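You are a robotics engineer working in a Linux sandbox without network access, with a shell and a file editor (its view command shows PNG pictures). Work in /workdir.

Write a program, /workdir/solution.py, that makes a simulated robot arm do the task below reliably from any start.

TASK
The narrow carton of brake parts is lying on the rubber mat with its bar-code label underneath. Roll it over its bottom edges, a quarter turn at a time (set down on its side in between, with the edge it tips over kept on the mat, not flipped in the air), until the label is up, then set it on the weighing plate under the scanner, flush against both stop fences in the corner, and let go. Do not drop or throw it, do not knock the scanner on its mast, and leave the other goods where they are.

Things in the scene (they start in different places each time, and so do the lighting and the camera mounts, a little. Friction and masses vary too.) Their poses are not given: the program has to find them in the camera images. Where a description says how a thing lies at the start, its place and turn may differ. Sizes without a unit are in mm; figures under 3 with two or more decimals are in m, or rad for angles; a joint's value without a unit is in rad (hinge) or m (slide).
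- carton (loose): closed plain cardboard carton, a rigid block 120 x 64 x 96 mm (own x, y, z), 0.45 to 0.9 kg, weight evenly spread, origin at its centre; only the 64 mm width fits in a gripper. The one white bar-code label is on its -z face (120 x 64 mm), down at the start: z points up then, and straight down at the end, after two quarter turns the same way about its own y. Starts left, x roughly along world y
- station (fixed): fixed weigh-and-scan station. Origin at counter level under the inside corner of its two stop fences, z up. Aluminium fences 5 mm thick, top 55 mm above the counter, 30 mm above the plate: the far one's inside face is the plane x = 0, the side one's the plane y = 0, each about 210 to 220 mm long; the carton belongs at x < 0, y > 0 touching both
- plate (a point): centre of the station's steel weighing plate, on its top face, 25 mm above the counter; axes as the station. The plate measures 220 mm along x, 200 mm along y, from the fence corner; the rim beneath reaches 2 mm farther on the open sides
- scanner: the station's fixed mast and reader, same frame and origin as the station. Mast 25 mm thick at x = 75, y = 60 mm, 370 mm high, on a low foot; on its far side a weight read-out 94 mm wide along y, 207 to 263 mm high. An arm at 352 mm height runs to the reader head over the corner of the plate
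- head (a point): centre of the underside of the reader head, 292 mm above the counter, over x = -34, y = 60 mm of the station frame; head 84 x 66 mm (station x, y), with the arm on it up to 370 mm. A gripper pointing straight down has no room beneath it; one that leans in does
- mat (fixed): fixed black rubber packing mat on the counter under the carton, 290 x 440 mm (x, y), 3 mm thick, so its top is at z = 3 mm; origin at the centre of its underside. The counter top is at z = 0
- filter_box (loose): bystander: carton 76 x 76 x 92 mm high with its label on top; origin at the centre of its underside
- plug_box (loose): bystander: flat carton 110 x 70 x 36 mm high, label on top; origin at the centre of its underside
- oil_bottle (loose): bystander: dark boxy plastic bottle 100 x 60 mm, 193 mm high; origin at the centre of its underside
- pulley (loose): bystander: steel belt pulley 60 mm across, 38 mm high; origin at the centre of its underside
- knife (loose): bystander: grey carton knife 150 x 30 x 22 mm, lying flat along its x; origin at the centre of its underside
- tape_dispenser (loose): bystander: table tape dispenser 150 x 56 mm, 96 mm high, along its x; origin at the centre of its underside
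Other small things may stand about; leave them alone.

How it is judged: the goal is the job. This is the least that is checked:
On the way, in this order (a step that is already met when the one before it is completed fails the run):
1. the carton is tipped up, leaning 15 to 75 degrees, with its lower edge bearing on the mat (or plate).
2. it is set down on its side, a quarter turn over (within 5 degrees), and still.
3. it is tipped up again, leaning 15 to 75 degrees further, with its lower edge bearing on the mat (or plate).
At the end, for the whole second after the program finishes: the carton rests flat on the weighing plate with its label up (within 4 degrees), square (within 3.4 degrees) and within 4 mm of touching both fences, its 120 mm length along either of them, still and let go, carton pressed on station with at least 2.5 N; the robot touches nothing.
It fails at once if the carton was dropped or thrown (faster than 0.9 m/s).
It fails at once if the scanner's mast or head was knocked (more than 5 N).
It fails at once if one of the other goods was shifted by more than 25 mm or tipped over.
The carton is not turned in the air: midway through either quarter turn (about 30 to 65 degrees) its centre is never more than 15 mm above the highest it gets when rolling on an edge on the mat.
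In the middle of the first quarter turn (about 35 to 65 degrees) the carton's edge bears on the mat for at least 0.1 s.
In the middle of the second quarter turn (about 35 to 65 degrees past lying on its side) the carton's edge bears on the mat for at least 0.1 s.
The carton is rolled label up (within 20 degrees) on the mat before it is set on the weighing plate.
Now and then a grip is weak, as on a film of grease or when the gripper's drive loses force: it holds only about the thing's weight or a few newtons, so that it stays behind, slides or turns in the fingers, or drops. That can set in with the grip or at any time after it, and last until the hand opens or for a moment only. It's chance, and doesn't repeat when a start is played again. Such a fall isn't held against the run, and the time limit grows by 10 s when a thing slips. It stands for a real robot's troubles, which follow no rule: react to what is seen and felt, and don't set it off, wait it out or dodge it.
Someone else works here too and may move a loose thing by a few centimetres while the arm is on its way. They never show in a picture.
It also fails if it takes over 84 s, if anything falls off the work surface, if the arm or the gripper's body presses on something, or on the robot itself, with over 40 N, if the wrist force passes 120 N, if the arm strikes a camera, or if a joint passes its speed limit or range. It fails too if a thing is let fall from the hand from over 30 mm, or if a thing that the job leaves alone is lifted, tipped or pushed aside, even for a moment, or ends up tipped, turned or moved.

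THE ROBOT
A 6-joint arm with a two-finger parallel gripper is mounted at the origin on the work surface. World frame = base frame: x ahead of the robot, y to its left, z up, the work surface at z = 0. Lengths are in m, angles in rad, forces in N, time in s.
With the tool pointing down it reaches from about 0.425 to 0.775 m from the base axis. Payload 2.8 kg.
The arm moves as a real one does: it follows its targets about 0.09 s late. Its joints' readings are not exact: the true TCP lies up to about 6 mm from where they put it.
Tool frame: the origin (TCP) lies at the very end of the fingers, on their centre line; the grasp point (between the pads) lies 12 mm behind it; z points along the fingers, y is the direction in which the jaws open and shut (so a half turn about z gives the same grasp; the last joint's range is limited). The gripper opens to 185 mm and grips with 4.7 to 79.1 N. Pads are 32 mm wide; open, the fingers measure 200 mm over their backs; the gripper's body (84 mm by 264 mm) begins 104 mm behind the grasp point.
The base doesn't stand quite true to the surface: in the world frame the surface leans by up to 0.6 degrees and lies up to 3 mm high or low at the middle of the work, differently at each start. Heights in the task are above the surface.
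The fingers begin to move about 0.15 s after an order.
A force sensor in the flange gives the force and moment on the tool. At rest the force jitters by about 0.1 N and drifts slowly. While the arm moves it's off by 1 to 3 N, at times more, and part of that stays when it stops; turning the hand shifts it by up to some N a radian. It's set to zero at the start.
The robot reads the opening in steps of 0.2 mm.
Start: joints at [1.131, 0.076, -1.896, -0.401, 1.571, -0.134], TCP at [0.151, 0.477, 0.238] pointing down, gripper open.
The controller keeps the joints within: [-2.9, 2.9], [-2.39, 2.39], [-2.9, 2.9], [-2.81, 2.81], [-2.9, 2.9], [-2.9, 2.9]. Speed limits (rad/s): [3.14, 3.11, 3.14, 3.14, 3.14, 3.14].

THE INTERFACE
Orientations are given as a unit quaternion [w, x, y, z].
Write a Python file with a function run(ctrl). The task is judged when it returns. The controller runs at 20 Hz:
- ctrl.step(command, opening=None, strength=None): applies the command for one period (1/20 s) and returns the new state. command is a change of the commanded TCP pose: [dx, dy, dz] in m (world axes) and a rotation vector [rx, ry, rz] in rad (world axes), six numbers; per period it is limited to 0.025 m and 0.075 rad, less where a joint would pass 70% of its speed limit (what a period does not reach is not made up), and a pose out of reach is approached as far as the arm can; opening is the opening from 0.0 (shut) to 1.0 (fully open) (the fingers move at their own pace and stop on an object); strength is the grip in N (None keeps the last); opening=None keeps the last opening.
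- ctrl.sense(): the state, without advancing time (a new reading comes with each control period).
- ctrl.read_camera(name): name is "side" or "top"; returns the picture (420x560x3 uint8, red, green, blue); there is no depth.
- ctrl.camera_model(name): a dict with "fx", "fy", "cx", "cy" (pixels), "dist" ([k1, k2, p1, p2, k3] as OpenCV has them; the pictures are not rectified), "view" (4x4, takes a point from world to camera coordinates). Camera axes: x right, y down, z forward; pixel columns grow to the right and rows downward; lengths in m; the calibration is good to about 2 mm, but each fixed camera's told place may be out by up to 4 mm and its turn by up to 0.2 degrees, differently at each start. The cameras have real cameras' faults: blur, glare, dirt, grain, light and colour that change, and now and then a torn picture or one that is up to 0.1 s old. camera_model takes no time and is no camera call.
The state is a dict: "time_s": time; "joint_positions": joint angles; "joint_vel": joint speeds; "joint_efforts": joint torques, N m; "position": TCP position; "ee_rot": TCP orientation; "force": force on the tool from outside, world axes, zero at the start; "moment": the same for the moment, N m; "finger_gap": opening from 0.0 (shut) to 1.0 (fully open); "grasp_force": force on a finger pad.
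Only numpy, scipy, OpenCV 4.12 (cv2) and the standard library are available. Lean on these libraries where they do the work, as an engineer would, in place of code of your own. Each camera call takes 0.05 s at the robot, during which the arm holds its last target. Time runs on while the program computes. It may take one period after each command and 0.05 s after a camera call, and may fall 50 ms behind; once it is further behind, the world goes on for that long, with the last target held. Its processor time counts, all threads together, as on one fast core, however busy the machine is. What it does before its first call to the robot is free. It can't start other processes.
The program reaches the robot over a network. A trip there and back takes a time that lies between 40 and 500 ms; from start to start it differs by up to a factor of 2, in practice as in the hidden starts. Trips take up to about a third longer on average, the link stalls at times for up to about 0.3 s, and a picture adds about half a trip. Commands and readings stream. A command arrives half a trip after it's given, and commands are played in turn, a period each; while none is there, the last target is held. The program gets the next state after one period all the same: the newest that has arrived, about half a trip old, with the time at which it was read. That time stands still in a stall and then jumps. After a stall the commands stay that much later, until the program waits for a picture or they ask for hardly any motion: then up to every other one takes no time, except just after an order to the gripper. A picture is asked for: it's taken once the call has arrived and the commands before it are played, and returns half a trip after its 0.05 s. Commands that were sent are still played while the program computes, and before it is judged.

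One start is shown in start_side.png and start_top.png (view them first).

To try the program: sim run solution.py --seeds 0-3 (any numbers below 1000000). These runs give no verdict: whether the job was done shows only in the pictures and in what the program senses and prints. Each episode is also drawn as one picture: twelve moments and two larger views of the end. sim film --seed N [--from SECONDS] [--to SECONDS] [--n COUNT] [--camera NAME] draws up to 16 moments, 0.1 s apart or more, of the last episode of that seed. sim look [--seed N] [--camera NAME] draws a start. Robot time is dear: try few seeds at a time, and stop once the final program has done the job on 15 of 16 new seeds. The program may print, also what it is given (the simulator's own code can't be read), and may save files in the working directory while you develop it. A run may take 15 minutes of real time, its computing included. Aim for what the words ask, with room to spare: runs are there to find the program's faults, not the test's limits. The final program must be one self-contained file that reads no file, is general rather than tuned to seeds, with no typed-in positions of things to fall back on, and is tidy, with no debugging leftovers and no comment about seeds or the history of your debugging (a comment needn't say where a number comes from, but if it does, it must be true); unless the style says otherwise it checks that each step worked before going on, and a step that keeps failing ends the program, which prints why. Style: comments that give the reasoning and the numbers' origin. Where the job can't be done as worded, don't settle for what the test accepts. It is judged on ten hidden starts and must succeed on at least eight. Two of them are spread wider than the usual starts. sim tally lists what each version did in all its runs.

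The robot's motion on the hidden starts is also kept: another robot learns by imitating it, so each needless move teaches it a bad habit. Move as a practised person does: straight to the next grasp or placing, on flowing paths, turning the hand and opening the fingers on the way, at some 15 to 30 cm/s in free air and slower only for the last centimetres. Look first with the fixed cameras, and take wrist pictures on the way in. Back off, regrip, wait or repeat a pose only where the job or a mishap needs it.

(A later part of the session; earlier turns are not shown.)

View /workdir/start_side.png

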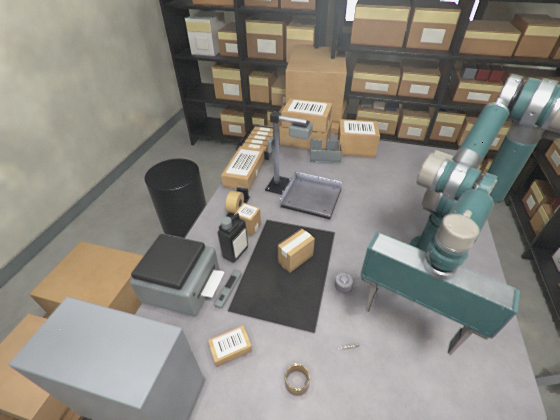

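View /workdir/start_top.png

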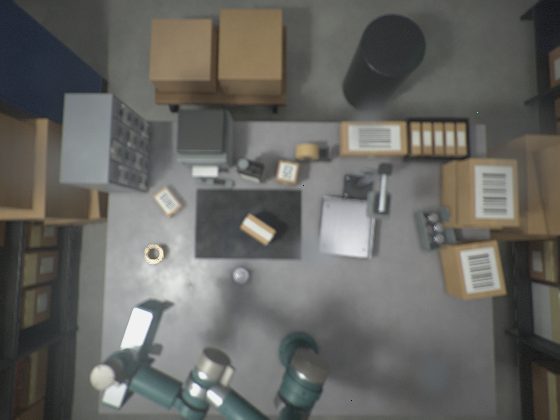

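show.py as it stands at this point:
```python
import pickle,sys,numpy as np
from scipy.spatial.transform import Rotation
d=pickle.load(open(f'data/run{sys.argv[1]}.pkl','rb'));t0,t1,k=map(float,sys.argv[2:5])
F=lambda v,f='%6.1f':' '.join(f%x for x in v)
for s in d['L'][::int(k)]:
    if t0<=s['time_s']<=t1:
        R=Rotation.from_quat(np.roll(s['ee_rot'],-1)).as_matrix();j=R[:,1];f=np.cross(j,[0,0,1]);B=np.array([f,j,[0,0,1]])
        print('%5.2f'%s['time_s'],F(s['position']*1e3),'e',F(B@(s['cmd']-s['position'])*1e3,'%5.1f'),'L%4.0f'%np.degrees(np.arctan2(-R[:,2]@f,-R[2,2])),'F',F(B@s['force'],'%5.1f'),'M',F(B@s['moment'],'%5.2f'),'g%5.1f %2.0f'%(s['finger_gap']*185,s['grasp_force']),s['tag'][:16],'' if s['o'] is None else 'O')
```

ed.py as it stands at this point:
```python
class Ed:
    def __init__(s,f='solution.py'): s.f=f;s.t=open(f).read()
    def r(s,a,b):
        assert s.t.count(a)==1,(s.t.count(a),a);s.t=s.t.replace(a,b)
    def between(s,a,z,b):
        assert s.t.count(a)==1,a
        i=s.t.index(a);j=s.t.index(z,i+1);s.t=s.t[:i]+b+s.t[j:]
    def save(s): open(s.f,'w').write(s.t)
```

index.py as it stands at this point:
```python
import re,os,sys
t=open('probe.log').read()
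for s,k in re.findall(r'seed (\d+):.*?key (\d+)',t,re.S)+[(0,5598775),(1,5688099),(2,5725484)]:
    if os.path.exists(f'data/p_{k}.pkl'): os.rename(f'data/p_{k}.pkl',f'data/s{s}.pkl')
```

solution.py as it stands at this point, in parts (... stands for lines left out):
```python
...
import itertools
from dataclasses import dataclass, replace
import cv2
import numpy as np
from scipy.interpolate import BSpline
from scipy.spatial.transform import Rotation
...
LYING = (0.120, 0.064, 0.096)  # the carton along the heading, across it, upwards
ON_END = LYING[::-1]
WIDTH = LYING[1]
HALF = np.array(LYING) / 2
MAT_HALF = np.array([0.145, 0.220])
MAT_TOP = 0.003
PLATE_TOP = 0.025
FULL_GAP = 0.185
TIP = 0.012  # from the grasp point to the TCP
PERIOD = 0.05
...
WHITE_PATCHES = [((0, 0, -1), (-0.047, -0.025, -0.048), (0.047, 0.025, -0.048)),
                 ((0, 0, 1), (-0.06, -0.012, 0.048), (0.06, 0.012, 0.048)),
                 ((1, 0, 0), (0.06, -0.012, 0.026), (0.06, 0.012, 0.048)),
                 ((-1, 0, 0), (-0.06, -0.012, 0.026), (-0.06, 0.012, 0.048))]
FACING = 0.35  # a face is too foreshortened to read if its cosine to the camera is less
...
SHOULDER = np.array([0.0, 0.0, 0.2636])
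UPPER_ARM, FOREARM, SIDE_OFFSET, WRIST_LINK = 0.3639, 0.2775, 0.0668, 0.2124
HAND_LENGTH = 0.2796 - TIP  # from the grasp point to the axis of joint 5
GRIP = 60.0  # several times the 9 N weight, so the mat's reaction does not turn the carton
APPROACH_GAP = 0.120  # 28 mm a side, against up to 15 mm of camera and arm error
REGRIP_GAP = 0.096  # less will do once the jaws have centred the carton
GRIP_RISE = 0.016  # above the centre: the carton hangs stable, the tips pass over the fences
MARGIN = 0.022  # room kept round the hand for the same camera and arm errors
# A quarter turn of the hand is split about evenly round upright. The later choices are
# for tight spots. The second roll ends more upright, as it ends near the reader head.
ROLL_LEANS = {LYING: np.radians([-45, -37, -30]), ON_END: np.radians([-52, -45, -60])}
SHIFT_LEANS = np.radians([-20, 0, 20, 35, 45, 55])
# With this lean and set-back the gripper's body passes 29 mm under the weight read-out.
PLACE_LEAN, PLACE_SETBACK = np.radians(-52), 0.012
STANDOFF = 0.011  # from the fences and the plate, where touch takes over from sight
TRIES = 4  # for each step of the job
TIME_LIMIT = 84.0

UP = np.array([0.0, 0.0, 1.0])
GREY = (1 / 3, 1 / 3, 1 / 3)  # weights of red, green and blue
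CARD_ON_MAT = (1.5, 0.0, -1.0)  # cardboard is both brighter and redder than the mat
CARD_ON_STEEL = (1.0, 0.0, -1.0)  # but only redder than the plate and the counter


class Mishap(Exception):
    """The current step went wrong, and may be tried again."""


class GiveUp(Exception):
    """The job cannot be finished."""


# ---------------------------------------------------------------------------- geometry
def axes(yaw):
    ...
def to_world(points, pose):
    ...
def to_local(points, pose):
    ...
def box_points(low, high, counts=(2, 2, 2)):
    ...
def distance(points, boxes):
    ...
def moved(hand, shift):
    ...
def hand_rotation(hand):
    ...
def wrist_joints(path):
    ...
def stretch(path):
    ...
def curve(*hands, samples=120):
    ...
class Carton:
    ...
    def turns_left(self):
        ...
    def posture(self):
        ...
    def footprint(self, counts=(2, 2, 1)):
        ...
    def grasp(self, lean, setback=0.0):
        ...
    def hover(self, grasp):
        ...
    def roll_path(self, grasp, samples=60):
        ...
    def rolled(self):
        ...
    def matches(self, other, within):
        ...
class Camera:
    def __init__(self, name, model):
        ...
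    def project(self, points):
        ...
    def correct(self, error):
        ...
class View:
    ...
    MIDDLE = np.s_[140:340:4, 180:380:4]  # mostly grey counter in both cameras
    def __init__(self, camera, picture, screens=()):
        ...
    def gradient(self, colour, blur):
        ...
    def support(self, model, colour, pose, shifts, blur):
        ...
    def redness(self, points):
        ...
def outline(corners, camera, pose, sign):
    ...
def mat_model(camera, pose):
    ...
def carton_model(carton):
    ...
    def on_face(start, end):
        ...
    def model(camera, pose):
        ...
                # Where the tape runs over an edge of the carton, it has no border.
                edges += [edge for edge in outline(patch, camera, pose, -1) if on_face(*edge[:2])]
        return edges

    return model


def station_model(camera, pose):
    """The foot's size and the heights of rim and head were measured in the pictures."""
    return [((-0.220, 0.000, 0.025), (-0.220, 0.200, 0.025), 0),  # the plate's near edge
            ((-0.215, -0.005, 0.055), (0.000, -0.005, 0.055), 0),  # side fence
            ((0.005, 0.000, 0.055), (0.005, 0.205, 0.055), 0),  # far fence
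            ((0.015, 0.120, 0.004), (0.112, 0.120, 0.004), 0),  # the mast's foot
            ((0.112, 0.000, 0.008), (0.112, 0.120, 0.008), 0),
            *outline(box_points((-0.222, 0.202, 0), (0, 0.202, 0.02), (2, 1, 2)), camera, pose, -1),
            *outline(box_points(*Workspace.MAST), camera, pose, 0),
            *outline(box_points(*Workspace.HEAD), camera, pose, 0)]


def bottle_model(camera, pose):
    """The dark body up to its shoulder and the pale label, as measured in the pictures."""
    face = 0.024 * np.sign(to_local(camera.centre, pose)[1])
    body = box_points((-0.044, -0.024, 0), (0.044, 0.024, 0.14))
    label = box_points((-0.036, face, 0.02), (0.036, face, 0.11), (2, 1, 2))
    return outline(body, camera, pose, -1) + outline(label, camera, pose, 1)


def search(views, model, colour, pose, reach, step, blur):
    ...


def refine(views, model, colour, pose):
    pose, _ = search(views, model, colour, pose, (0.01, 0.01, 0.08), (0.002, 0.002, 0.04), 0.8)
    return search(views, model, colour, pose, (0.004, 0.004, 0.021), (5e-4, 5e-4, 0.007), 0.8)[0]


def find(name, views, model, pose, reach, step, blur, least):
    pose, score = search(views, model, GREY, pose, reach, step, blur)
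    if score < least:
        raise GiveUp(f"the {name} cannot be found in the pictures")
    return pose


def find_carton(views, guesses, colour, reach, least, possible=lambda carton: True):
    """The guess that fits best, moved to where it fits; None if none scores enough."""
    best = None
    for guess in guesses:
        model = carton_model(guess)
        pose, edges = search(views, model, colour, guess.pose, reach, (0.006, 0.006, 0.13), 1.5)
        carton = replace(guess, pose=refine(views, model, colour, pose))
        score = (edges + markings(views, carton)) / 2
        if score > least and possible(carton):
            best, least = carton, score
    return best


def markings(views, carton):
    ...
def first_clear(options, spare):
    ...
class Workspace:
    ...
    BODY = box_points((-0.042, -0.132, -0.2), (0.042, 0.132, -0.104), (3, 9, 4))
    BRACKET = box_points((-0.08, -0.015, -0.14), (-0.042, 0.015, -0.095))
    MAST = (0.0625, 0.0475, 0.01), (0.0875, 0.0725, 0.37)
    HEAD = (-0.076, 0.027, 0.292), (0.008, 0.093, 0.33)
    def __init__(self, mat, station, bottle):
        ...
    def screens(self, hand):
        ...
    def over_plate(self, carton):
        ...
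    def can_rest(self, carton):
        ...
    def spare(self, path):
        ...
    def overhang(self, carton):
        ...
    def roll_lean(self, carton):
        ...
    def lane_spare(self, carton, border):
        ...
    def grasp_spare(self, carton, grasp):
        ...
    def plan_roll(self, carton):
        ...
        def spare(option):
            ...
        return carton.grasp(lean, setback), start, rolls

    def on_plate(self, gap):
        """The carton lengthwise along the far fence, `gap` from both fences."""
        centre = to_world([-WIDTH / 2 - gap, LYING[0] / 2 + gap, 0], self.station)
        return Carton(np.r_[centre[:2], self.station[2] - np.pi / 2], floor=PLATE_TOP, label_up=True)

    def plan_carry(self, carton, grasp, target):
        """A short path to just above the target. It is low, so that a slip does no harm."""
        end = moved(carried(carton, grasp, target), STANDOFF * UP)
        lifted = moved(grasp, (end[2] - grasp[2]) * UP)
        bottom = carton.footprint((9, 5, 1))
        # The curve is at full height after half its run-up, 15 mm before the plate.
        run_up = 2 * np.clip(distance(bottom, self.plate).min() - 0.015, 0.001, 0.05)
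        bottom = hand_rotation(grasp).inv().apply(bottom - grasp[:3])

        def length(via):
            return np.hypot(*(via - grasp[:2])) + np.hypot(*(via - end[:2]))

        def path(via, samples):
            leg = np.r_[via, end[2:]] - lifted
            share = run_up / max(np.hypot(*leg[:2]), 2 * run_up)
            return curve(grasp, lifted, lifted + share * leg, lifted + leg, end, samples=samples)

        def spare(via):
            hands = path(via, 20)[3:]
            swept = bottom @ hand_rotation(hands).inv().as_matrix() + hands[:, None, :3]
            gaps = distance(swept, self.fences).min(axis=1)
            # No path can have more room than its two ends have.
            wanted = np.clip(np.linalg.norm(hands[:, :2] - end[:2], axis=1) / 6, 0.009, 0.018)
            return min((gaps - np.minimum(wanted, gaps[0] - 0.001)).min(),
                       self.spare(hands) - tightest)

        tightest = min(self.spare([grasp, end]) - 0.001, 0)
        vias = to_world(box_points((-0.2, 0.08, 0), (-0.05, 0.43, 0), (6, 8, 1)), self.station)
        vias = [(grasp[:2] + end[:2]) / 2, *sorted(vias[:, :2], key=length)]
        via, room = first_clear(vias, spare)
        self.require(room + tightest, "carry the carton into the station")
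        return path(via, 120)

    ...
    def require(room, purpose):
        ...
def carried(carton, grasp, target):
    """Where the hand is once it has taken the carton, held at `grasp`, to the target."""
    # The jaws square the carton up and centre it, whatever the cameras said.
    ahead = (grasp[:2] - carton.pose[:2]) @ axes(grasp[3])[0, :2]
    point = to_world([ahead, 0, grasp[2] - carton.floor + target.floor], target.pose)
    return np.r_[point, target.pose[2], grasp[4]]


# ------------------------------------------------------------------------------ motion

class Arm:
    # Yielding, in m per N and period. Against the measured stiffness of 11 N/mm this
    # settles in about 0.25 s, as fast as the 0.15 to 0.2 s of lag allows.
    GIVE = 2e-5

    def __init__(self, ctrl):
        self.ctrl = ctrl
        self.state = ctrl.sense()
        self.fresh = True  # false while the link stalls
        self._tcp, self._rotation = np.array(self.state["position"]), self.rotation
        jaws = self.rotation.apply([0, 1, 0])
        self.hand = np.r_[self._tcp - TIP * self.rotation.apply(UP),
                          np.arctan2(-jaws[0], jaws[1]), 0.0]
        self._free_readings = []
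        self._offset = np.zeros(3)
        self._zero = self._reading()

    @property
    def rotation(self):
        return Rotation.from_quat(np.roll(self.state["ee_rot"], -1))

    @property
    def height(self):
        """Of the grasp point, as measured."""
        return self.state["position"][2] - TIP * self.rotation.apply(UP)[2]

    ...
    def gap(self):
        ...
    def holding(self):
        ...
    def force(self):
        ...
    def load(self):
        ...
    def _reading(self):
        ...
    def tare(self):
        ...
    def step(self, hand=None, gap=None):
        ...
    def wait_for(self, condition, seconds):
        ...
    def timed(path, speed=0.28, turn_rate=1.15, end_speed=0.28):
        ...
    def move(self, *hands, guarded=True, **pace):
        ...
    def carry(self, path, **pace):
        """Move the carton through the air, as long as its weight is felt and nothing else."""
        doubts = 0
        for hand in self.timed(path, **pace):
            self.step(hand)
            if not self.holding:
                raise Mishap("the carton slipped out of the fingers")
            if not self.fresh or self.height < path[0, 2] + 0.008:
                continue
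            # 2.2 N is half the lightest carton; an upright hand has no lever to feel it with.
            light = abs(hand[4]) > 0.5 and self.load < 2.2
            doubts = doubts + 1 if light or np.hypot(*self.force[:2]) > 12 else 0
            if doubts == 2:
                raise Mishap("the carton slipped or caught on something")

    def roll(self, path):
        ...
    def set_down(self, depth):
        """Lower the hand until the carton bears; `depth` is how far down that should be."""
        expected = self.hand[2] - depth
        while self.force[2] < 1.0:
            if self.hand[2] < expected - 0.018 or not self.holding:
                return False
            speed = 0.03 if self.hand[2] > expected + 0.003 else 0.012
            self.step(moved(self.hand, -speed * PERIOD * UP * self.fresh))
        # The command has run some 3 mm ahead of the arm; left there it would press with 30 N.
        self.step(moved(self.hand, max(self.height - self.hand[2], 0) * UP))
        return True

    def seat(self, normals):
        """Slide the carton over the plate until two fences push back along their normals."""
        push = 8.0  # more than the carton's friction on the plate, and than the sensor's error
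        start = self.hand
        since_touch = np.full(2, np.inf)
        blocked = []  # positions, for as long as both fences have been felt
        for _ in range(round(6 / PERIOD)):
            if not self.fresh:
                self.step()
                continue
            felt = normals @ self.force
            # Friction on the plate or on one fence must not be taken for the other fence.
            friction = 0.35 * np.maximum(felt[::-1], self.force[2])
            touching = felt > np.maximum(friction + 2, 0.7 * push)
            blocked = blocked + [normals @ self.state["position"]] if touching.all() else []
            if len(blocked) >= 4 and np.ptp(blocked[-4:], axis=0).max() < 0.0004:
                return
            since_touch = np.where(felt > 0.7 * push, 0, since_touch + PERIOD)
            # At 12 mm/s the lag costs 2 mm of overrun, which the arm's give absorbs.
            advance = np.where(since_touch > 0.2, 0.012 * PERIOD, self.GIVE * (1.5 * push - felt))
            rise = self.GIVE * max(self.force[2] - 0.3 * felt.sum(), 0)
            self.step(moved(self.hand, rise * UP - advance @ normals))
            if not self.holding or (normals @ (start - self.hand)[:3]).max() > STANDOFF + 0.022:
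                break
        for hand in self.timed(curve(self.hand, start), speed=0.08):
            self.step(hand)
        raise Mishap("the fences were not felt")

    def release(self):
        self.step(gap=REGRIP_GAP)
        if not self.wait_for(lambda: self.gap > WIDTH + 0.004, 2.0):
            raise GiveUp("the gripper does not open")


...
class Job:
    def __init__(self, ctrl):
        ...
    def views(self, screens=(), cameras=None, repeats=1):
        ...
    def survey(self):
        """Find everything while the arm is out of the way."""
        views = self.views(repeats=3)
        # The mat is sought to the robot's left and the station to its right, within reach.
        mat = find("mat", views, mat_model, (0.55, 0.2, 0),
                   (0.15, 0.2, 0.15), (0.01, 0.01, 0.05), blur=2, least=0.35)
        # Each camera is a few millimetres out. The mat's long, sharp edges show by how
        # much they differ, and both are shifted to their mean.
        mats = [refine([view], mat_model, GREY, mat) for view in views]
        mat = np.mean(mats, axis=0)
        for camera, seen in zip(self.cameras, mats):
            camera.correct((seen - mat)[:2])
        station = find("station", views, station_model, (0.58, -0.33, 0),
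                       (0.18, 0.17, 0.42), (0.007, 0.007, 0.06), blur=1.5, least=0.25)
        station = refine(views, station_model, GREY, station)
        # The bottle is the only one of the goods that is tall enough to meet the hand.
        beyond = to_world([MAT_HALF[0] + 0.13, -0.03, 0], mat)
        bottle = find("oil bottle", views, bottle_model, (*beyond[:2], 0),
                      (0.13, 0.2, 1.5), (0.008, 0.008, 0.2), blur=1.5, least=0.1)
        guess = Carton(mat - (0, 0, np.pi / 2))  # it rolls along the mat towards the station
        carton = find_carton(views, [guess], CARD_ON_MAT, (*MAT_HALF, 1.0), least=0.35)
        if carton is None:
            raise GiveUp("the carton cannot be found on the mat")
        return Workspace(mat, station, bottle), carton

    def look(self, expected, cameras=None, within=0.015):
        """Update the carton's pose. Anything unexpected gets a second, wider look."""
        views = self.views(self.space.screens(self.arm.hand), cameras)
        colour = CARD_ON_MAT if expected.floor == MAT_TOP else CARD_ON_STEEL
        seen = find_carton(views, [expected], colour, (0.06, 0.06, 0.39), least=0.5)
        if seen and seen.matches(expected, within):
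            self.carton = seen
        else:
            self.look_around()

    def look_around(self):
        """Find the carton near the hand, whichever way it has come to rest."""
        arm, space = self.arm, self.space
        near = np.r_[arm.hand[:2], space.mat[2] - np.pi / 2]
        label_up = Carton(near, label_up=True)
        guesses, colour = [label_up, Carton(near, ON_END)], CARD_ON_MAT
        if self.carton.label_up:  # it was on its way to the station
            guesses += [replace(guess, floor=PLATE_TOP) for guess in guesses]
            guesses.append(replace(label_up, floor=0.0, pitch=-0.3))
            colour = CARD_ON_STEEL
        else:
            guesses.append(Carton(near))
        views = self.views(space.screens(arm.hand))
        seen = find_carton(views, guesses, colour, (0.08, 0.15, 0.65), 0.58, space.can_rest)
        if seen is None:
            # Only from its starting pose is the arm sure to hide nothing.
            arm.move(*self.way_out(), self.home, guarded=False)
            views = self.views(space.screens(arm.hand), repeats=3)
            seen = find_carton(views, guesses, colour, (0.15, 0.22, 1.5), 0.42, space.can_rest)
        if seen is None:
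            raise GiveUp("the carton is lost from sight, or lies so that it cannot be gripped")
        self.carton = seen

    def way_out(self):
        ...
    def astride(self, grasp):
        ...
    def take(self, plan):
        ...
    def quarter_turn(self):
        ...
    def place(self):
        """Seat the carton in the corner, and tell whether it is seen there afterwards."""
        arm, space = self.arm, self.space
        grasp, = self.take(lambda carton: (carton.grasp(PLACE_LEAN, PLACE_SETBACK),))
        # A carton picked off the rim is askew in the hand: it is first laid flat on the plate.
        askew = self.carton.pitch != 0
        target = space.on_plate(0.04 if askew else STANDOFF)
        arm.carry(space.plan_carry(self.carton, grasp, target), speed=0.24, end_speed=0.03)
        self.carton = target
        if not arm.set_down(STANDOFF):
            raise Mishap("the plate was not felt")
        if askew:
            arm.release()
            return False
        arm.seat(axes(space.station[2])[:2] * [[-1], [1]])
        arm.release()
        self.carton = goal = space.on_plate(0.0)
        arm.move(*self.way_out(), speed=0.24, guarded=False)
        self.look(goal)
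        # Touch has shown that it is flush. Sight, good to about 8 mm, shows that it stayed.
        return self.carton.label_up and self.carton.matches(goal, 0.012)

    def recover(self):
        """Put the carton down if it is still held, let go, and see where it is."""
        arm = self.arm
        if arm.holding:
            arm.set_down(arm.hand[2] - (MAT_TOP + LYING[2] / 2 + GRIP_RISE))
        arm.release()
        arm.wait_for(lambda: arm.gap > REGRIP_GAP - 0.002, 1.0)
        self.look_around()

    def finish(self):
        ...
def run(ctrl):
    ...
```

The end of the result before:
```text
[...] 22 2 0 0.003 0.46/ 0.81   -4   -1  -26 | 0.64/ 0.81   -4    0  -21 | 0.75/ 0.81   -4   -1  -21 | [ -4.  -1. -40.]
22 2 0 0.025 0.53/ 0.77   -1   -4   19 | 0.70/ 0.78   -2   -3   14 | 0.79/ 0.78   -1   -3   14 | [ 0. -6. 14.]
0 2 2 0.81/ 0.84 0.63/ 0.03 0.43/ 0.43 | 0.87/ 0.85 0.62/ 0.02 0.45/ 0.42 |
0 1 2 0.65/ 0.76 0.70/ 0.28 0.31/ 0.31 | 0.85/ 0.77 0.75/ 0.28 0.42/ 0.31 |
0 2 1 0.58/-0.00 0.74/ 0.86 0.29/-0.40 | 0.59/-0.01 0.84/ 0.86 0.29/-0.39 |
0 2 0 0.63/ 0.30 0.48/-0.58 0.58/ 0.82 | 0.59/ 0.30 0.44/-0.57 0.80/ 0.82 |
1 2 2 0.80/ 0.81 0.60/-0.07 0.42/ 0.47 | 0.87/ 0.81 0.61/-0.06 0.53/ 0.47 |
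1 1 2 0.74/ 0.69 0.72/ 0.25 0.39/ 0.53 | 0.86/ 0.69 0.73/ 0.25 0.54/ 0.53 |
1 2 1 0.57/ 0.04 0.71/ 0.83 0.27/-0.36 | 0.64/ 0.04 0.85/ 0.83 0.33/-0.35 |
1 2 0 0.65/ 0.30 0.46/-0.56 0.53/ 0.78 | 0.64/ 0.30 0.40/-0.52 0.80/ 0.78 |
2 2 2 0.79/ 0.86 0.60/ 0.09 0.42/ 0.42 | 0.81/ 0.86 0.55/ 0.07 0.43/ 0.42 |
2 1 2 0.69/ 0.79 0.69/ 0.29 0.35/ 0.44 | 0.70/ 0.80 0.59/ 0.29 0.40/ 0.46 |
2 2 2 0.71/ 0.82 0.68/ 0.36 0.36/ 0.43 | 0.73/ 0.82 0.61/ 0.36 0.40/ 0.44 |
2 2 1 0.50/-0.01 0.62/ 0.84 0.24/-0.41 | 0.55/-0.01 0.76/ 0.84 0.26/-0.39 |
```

```bash
cd /workdir; python3 show.py 15 32.3 33.7 1 | cut -c1-110; cat > st.txt <<'E'
import pickle
from solution import *
np.set_printoptions(precision=3,suppress=True)
d=pickle.load(open('data/run15.pkl','rb'));T=[]
for n in('top','side'):
    cam=Camera(n,d['cam'][n]);I=[i[1] for i in d['I'] if i[0]==n];p=(.573,-.351,-.113);R=[]
    for im in(I[0],I[-2],I[-1]):
        v=View(cam,im);print(n,refine([v],station_model,GREY,p))
        o=cam.project(to_world([-.07,.08,.05],p)).astype(int)-45
        t=cv2.resize(cv2.remap(im,*cam.maps,1)[o[1]:o[1]+90,o[0]:o[0]+90,::-1],None,fx=7,fy=7,interpolation=cv2.INTER_CUBIC)
        if im is I[0]:
          for a,b,_ in station_model(cam,p):
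            q=((cam.project(to_world([a,b],p))-o)*7+3).round().astype(int);cv2.line(t,q[0],q[1],(0,0,255),1)
        R.append(t)
    T.append(np.hstack(R))
cv2.imwrite('a.png',np.vstack(T))
E
python3 - < st.txt
```

View /workdir/a.png

View /workdir/pics/film_32_15.png

```text
32.31  545.5 -280.4   83.9 e   2.0   1.3  -0.9 L -52 F   0.6  -1.1  -7.2 M  0.03  2.09  0.05 g 64.0 59 seat<pl
32.36  546.0 -281.1   83.9 e   1.9   1.3  -0.9 L -52 F   0.7  -1.5  -7.4 M  0.03  2.08  0.07 g 64.0 59 seat<pl
32.41  546.5 -281.8   83.9 e   1.9   1.3  -0.8 L -52 F   0.6  -1.1  -7.5 M  0.04  2.09  0.05 g 64.0 59 seat<pl
32.46  547.0 -282.5   83.9 e   1.9   1.3  -0.8 L -52 F   0.6  -1.6  -8.0 M  0.03  2.08  0.06 g 64.0 59 seat<pl
32.51  547.5 -283.1   83.8 e   1.9   1.3  -0.8 L -52 F  -0.0  -0.6  -7.2 M  0.04  2.08  0.03 g 64.0 59 seat<pl
32.56  548.1 -283.8   83.8 e   1.9   1.3  -0.8 L -52 F  -0.1  -1.1  -7.1 M  0.05  2.08  0.05 g 64.0 59 seat<pl
32.61  548.6 -284.5   83.8 e   1.9   1.3  -0.8 L -52 F   0.3  -1.0  -6.7 M  0.03  2.11  0.05 g 64.0 59 seat<pl
32.66  549.1 -285.1   83.8 e   1.9   1.3  -0.8 L -52 F   0.4  -1.6  -6.9 M  0.03  2.10  0.06 g 64.0 59 seat<pl
32.71  549.6 -285.8   83.8 e   1.9   1.3  -0.8 L -52 F   0.4  -1.4  -7.3 M  0.03  2.08  0.05 g 64.0 59 seat<pl
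32.76  550.2 -286.4   83.8 e   1.9   1.3  -0.8 L -52 F  -0.1  -0.9  -7.2 M  0.03  2.09  0.05 g 64.0 59 seat<pl
32.81  550.5 -287.1   83.6 e   1.9   1.5  -0.6 L -52 F  -1.5  -6.1  -5.4 M -0.93  2.22 -0.53 g 64.0 59 seat<pl
32.86  550.6 -287.7   83.2 e   1.9   1.9  -0.2 L -52 F  -0.0  -6.8  -6.9 M -0.92  1.97 -0.65 g 64.0 59 seat<pl
32.91  550.9 -288.3   83.1 e   2.0   1.7  -0.1 L -52 F  -5.4 -16.2   0.9 M -2.71  1.46 -1.77 g 64.0 59 seat<pl
32.96  551.2 -288.9   83.3 e   1.5   1.3  -0.3 L -52 F  -7.1 -19.3   3.6 M -3.36  1.08 -2.22 g 63.8 59 seat<pl
33.01  551.4 -289.3   83.4 e   1.2   0.9  -0.4 L -52 F  -9.3 -21.3   6.2 M -3.67  0.87 -2.47 g 63.8 60 seat<pl
33.06  551.4 -289.5   83.4 e   1.0   0.7  -0.4 L -52 F  -9.5 -21.1   6.8 M -3.52  0.81 -2.34 g 63.8 60 seat<pl
33.11  551.4 -289.6   83.4 e   1.1   0.6  -0.4 L -52 F  -9.3 -20.1   6.8 M -3.36  0.81 -2.24 g 63.8 60 seat<pl
33.16  551.4 -289.6   83.4 e   1.1   0.4  -0.4 L -52 F  -9.0 -19.7   6.6 M -3.27  0.83 -2.20 g 63.8 60 seat<pl
33.21  551.4 -289.6   83.4 e   1.1   0.4  -0.4 L -52 F  -9.0 -19.5   6.5 M -3.22  0.83 -2.15 g 63.8 60 release
33.26  551.4 -289.6   83.4 e   1.1   0.4  -0.4 L -52 F  -8.8 -19.2   6.5 M -3.16  0.81 -2.14 g 63.8 60 wait_fo
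33.31  551.4 -289.6   83.4 e   1.1   0.4  -0.4 L -52 F  -8.8 -19.3   6.4 M -3.15  0.83 -2.13 g 63.8 60 wait_fo
33.36  551.4 -289.6   83.4 e   1.1   0.4  -0.4 L -52 F   1.4 -10.4   2.2 M -1.28  0.27 -1.26 g 64.0 10 wait_fo
33.41  551.7 -290.0   83.8 e   0.7   0.1  -0.7 L -52 F   0.0  -2.0  -1.1 M  0.01  1.01  0.02 g 69.0  0 wait_fo
33.46  551.9 -290.4   84.0 e   0.0  -0.1  -0.8 L -52 F  -0.4  -1.0  -1.6 M  0.03  1.08  0.05 g 76.9  0 move<pl
33.51  552.0 -290.6   84.3 e  -1.7  -0.3  -0.0 L -52 F   0.2  -1.1  -0.6 M  0.03  1.07  0.06 g 85.8  0 move<pl
33.56  552.0 -290.6   84.3 e  -5.1  -0.3   2.4 L -52 F   0.1  -1.1  -0.8 M  0.01  1.10  0.04 g 92.4  0 move<pl
33.61  551.9 -290.5   84.4 e -10.6  -0.2   6.7 L -52 F   1.7  -1.1  -0.8 M  0.02  1.00  0.05 g 94.8  0 move<pl
33.66  551.9 -289.1   85.0 e -16.2  -0.1  12.5 L -52 F   3.1  -1.9  -2.6 M  0.01  1.07  0.04 g 95.5  0 move<pl
top [ 0.574 -0.352 -0.12 ]
top [ 0.572 -0.339 -0.139]
top [ 0.573 -0.338 -0.139]
side [ 0.573 -0.348 -0.087]
side [ 0.572 -0.348 -0.094]
side [ 0.572 -0.348 -0.094]
```

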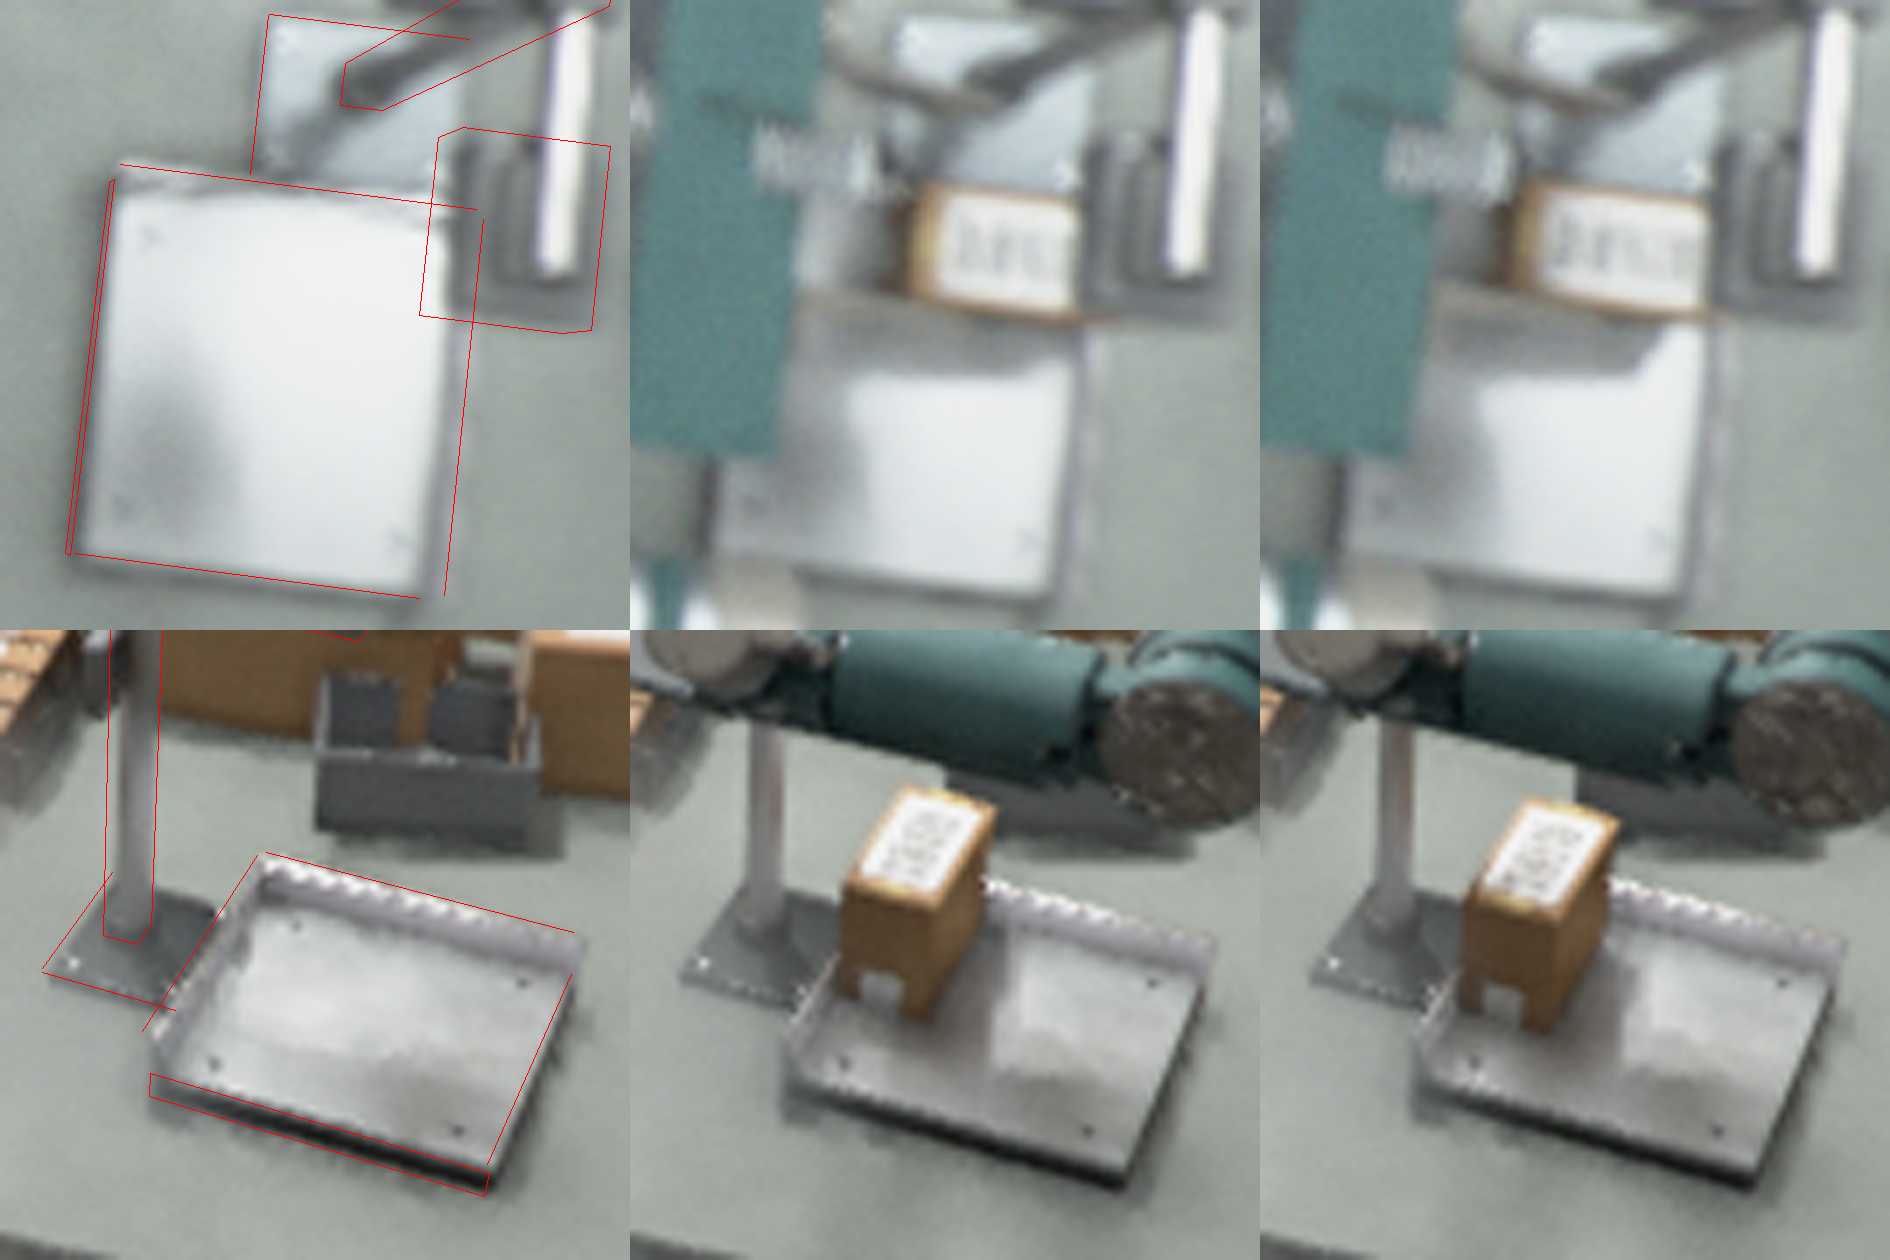

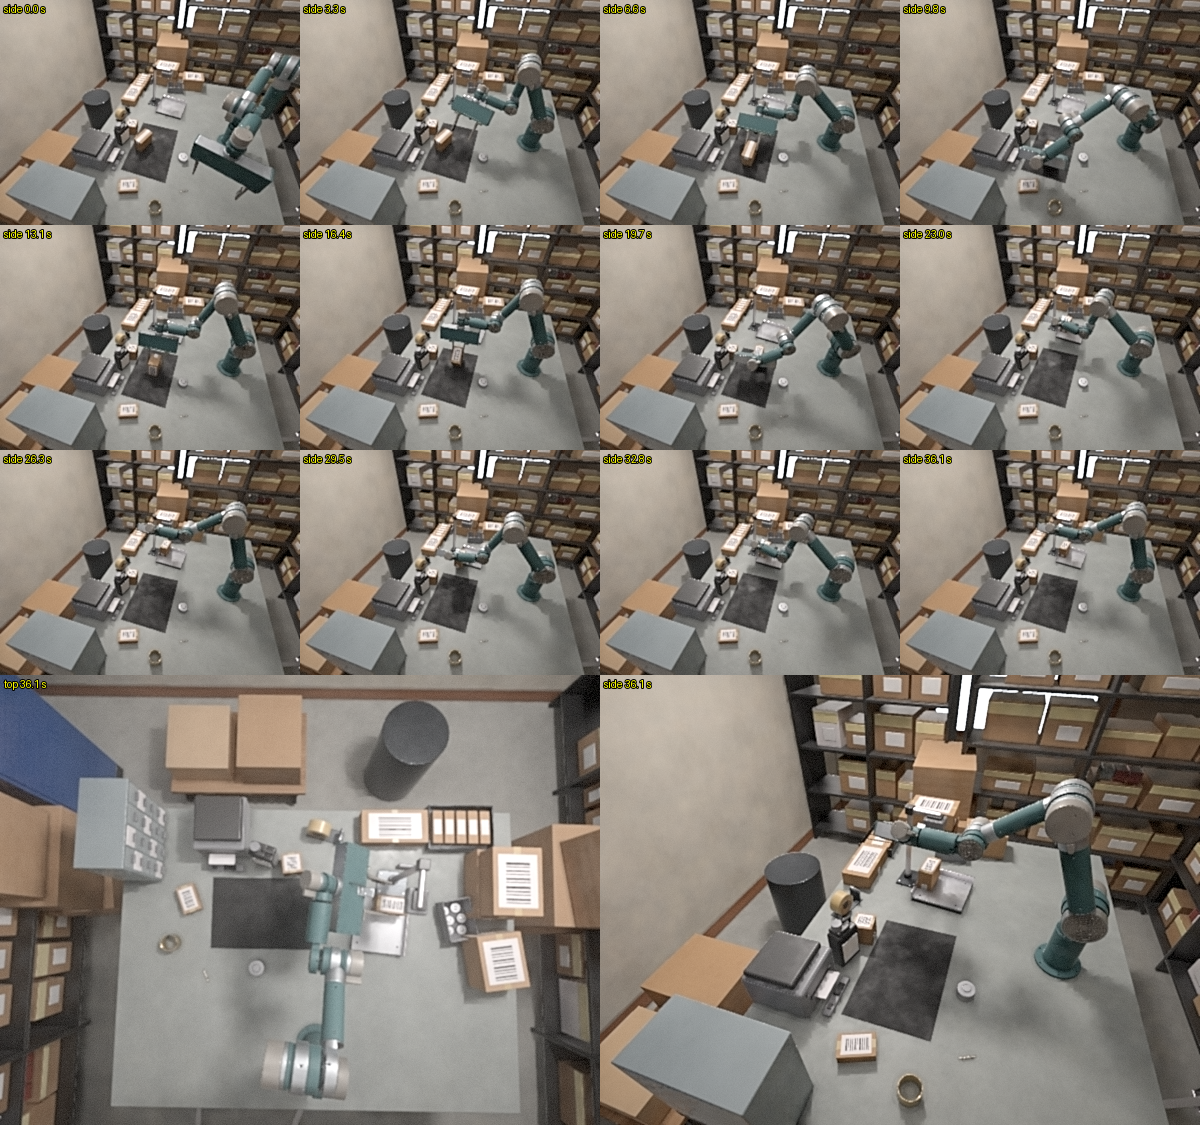

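```bash
cd /workdir; python3 - <<'E'
from ed import Ed
e=Ed()
e.between("CARD_ON_MAT = (","\n\nclass Mishap","RED = (1.0, 0.0, -1.0)  # cardboard is redder than the mat, the counter, the plate and its label\n")
e.r("def find_carton(views, guesses, colour, reach","def find_carton(views, guesses, reach")
e.r("search(views, model, colour, guess.pose","search(views, model, RED, guess.pose")
e.r("pose=refine(views, model, colour, pose))","pose=refine(views, model, RED, pose))")
e.r("[guess], CARD_ON_MAT, ","[guess], ")
e.r("        colour = CARD_ON_MAT if expected.floor == MAT_TOP else CARD_ON_STEEL\n","")
e.r("[expected], colour, ","[expected], ")
e.r("guesses, colour = [label_up, Carton(near, ON_END)], CARD_ON_MAT","guesses = [label_up, Carton(near, ON_END)]")
e.r("            colour = CARD_ON_STEEL\n","")
e.t=e.t.replace("guesses, colour, (","guesses, (")
e.between("def station_model","def bottle_model",'''STATION_LINES = [((-0.220, 0.000, 0.025), (-0.220, 0.200, 0.025), 0),  # the plate's open edges
                 ((-0.220, 0.200, 0.021), (0.000, 0.200, 0.021), 0),
                 ((-0.222, 0.202, 0.000), (0.000, 0.202, 0.000), 0),  # the foot of the rim
                 ((-0.215, -0.005, 0.055), (0.000, -0.005, 0.055), 0),  # side fence
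                 ((0.005, 0.000, 0.055), (0.005, 0.205, 0.055), 0)]  # far fence


def station_model(camera, pose):
    """The foot's size and the heights of rim and head were measured in the pictures."""
    rim = box_points((-0.222, 0.202, 0), (0, 0.202, 0.02), (2, 1, 2))
    return [*STATION_LINES,
            ((0.015, 0.120, 0.004), (0.112, 0.120, 0.004), 0),  # the mast's foot
            ((0.112, 0.000, 0.008), (0.112, 0.120, 0.008), 0),
            *outline(rim, camera, pose, -1),
            *outline(box_points(*Workspace.MAST), camera, pose, 0),
            *outline(box_points(*Workspace.HEAD), camera, pose, 0)]


''')
e.r("def find(name",'''def square_up(views, station):
    """Set the station's yaw by the directions of its long edges alone.

    Glare and shadow shift the edges of polished metal sideways, which would turn a rigid
    fit by a degree or two. So each edge may find its own offset.
    """
    offsets = np.arange(-0.007, 0.0075, 0.001)

    def response(yaw):
        total = 0.0
        for view, line in itertools.product(views, STATION_LINES):
            start, end = np.array(line[:2])
            middle = (start + end) / 2
            across = np.cross(UP, end - start) @ axes(yaw) / np.linalg.norm(end - start)
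            # Turn the line about its middle.
            pose = np.r_[(to_world(middle, station) - middle @ axes(yaw))[:2], yaw]
            shifts = np.outer(offsets, across[:2])
            total += view.support(lambda *_: [line], GREY, pose, shifts, 0.8)[0].max()
        return total

    yaw = max(station[2] + np.arange(-0.06, 0.061, 0.005), key=response)
    return search(views, station_model, GREY, (*station[:2], yaw),
                  (0.008, 0.008, 0), (5e-4, 5e-4, 1), 0.8)[0]


def find(name''')
e.r("station = refine(views, station_model, GREY, station)","station = square_up(views, refine(views, station_model, GREY, station))")
e.between("    def seat(","    def release",'''    def seat(self, normals):
        """Slide the carton over the plate until two fences push back along their normals."""
        start = self.hand
        met = np.zeros(2, bool)
        while self.holding and (normals @ (start - self.hand)[:3]).max() < STANDOFF + 0.025:
            felt = normals @ self.force
            other = np.maximum(felt[::-1], 0)
            # A fence is met when it pushes harder than friction could (measured: 0.3 to 0.5),
            # on the other fence and on the plate, which also bears the weight of some 7 N.
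            friction = 0.6 * (other + max(self.force[2] + 7, 0))
            meets = ~met & (felt > np.minimum(friction + 4, 22)) & (felt > 0.6 * other)
            # Towards a fence not yet met at 10 mm/s; against one that is, with a steady 5 N.
            advance = np.where(met, self.GIVE * (5 - felt), 0.01 * PERIOD) * self.fresh
            # As in set_down, take back the lead that the command has built up.
            advance = np.where(meets, normals @ (self.hand[:3] - self.point), advance)
            rise = self.GIVE * max(self.force[2] - 0.3 * felt.sum(), 0) * self.fresh
            self.step(moved(self.hand, rise * UP - advance @ normals))
            met |= meets
            if met.all():
                return
        for hand in self.timed(curve(self.hand, start), speed=0.08):
            self.step(hand)
        raise Mishap("the fences were not felt")

''')
e.r('''    def height(self):
        """Of the grasp point, as measured."""
        return self.state["position"][2] - TIP * self.rotation.apply(UP)[2]''','''    def point(self):
        """The grasp point as measured; `hand` is the pose that was last commanded."""
        return self.state["position"] - TIP * self.rotation.apply(UP)''')
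e.t=e.t.replace("self.height","self.point[2]")
e.r('''np.r_[self._tcp - TIP * self.rotation.apply(UP),
                          np.arctan2''','np.r_[self.point, np.arctan2')
e.between("        # Touch has shown","    def recover",'''        return space.in_corner(self.carton)

''')
e.r("    def plan_carry",'''    def in_corner(self, carton):
        """Whether the carton is in its place, as near as the cameras can tell."""
        goal = self.on_plate(0.0)
        x, y, _ = axes(self.station[2]) @ (carton.pose - goal.pose)
        return carton.label_up and carton.matches(goal, 0.015) and max(-x, y) < 0.008

    def plan_carry''')
e.r("STANDOFF = 0.011","STANDOFF = 0.010")
e.r("0.009, 0.018)","0.008, 0.018)")
e.save()
E
cat > sq.txt <<'E'
import pickle,time
from solution import *
np.set_printoptions(precision=3,suppress=True)
R=pickle.load(open('fits.pkl','rb'));O=[]
for s in range(24):
    d=pickle.load(open(f'data/s{s}.pkl','rb'))
    V=[View(Camera(n,d['cam'][n]),np.sort(d['img'][n],0)[1]) for n in('top','side')]
    m=[r[0] for r in R[s]['m']]
    for v,x in zip(V,m): v.camera.correct((x-np.mean(m,0))[:2])
    p=refine(V,station_model,GREY,R[s]['s'][1][0]);t=time.time();q=square_up(V,p);t=time.time()-t
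    O.append([p[2]-q[2]]+[square_up([v],p)[2]-q[2] for v in V]);print(s,q,np.array(O[-1]),round(t,2))
print(np.mean(O,0),np.std(O,0))
E
python3 - < sq.txt
```

```text
0 [ 0.589 -0.388 -0.197] [ 0.01  -0.005  0.   ] 0.1
1 [ 0.61  -0.313  0.183] [ 0.005  0.    -0.005] 0.1
2 [ 0.598 -0.392  0.009] [-0.01   0.    -0.015] 0.1
3 [ 0.625 -0.264  0.037] [ 0.   -0.01  0.  ] 0.1
4 [ 0.536 -0.319 -0.164] [0.005 0.    0.   ] 0.09
5 [ 0.524 -0.298  0.125] [-0.005  0.01  -0.015] 0.11
6 [ 0.501 -0.256 -0.042] [ 0.     0.005 -0.005] 0.08
7 [ 0.584 -0.35  -0.102] [ 0.     0.    -0.005] 0.07
8 [ 0.527 -0.358 -0.032] [ 0.02  -0.005  0.015] 0.08
9 [ 0.644 -0.289 -0.145] [ 0.015 -0.005  0.   ] 0.11
10 [ 0.634 -0.289 -0.142] [ 0.02 -0.01  0.01] 0.1
11 [ 0.485 -0.403 -0.192] [ 0.01 -0.02  0.  ] 0.08
12 [ 0.586 -0.311 -0.126] [0.02 0.   0.  ] 0.07
13 [ 0.523 -0.318 -0.055] [ 0.025 -0.01   0.015] 0.12
14 [ 0.653 -0.272  0.109] [ 0.01   0.015 -0.02 ] 0.12
15 [ 0.574 -0.353 -0.102] [ 0.005  0.005 -0.015] 0.12
16 [ 0.582 -0.369 -0.07 ] [0.015 0.01  0.   ] 0.12
17 [ 0.559 -0.349 -0.057] [0.005 0.    0.   ] 0.12
18 [ 0.493 -0.34  -0.169] [0.    0.    0.005] 0.12
19 [ 0.505 -0.262 -0.175] [ 0.     0.    -0.005] 0.12
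20 [ 0.506 -0.331 -0.003] [ 0.01  -0.005  0.01 ] 0.12
21 [ 0.585 -0.397 -0.156] [0. 0. 0.] 0.12
22 [ 0.65  -0.264 -0.012] [0.01 0.   0.  ] 0.12
23 [ 0.619 -0.328 -0.158] [ 0.025 -0.005  0.   ] 0.08
[ 0.008 -0.001 -0.001] [0.009 0.007 0.009]
```

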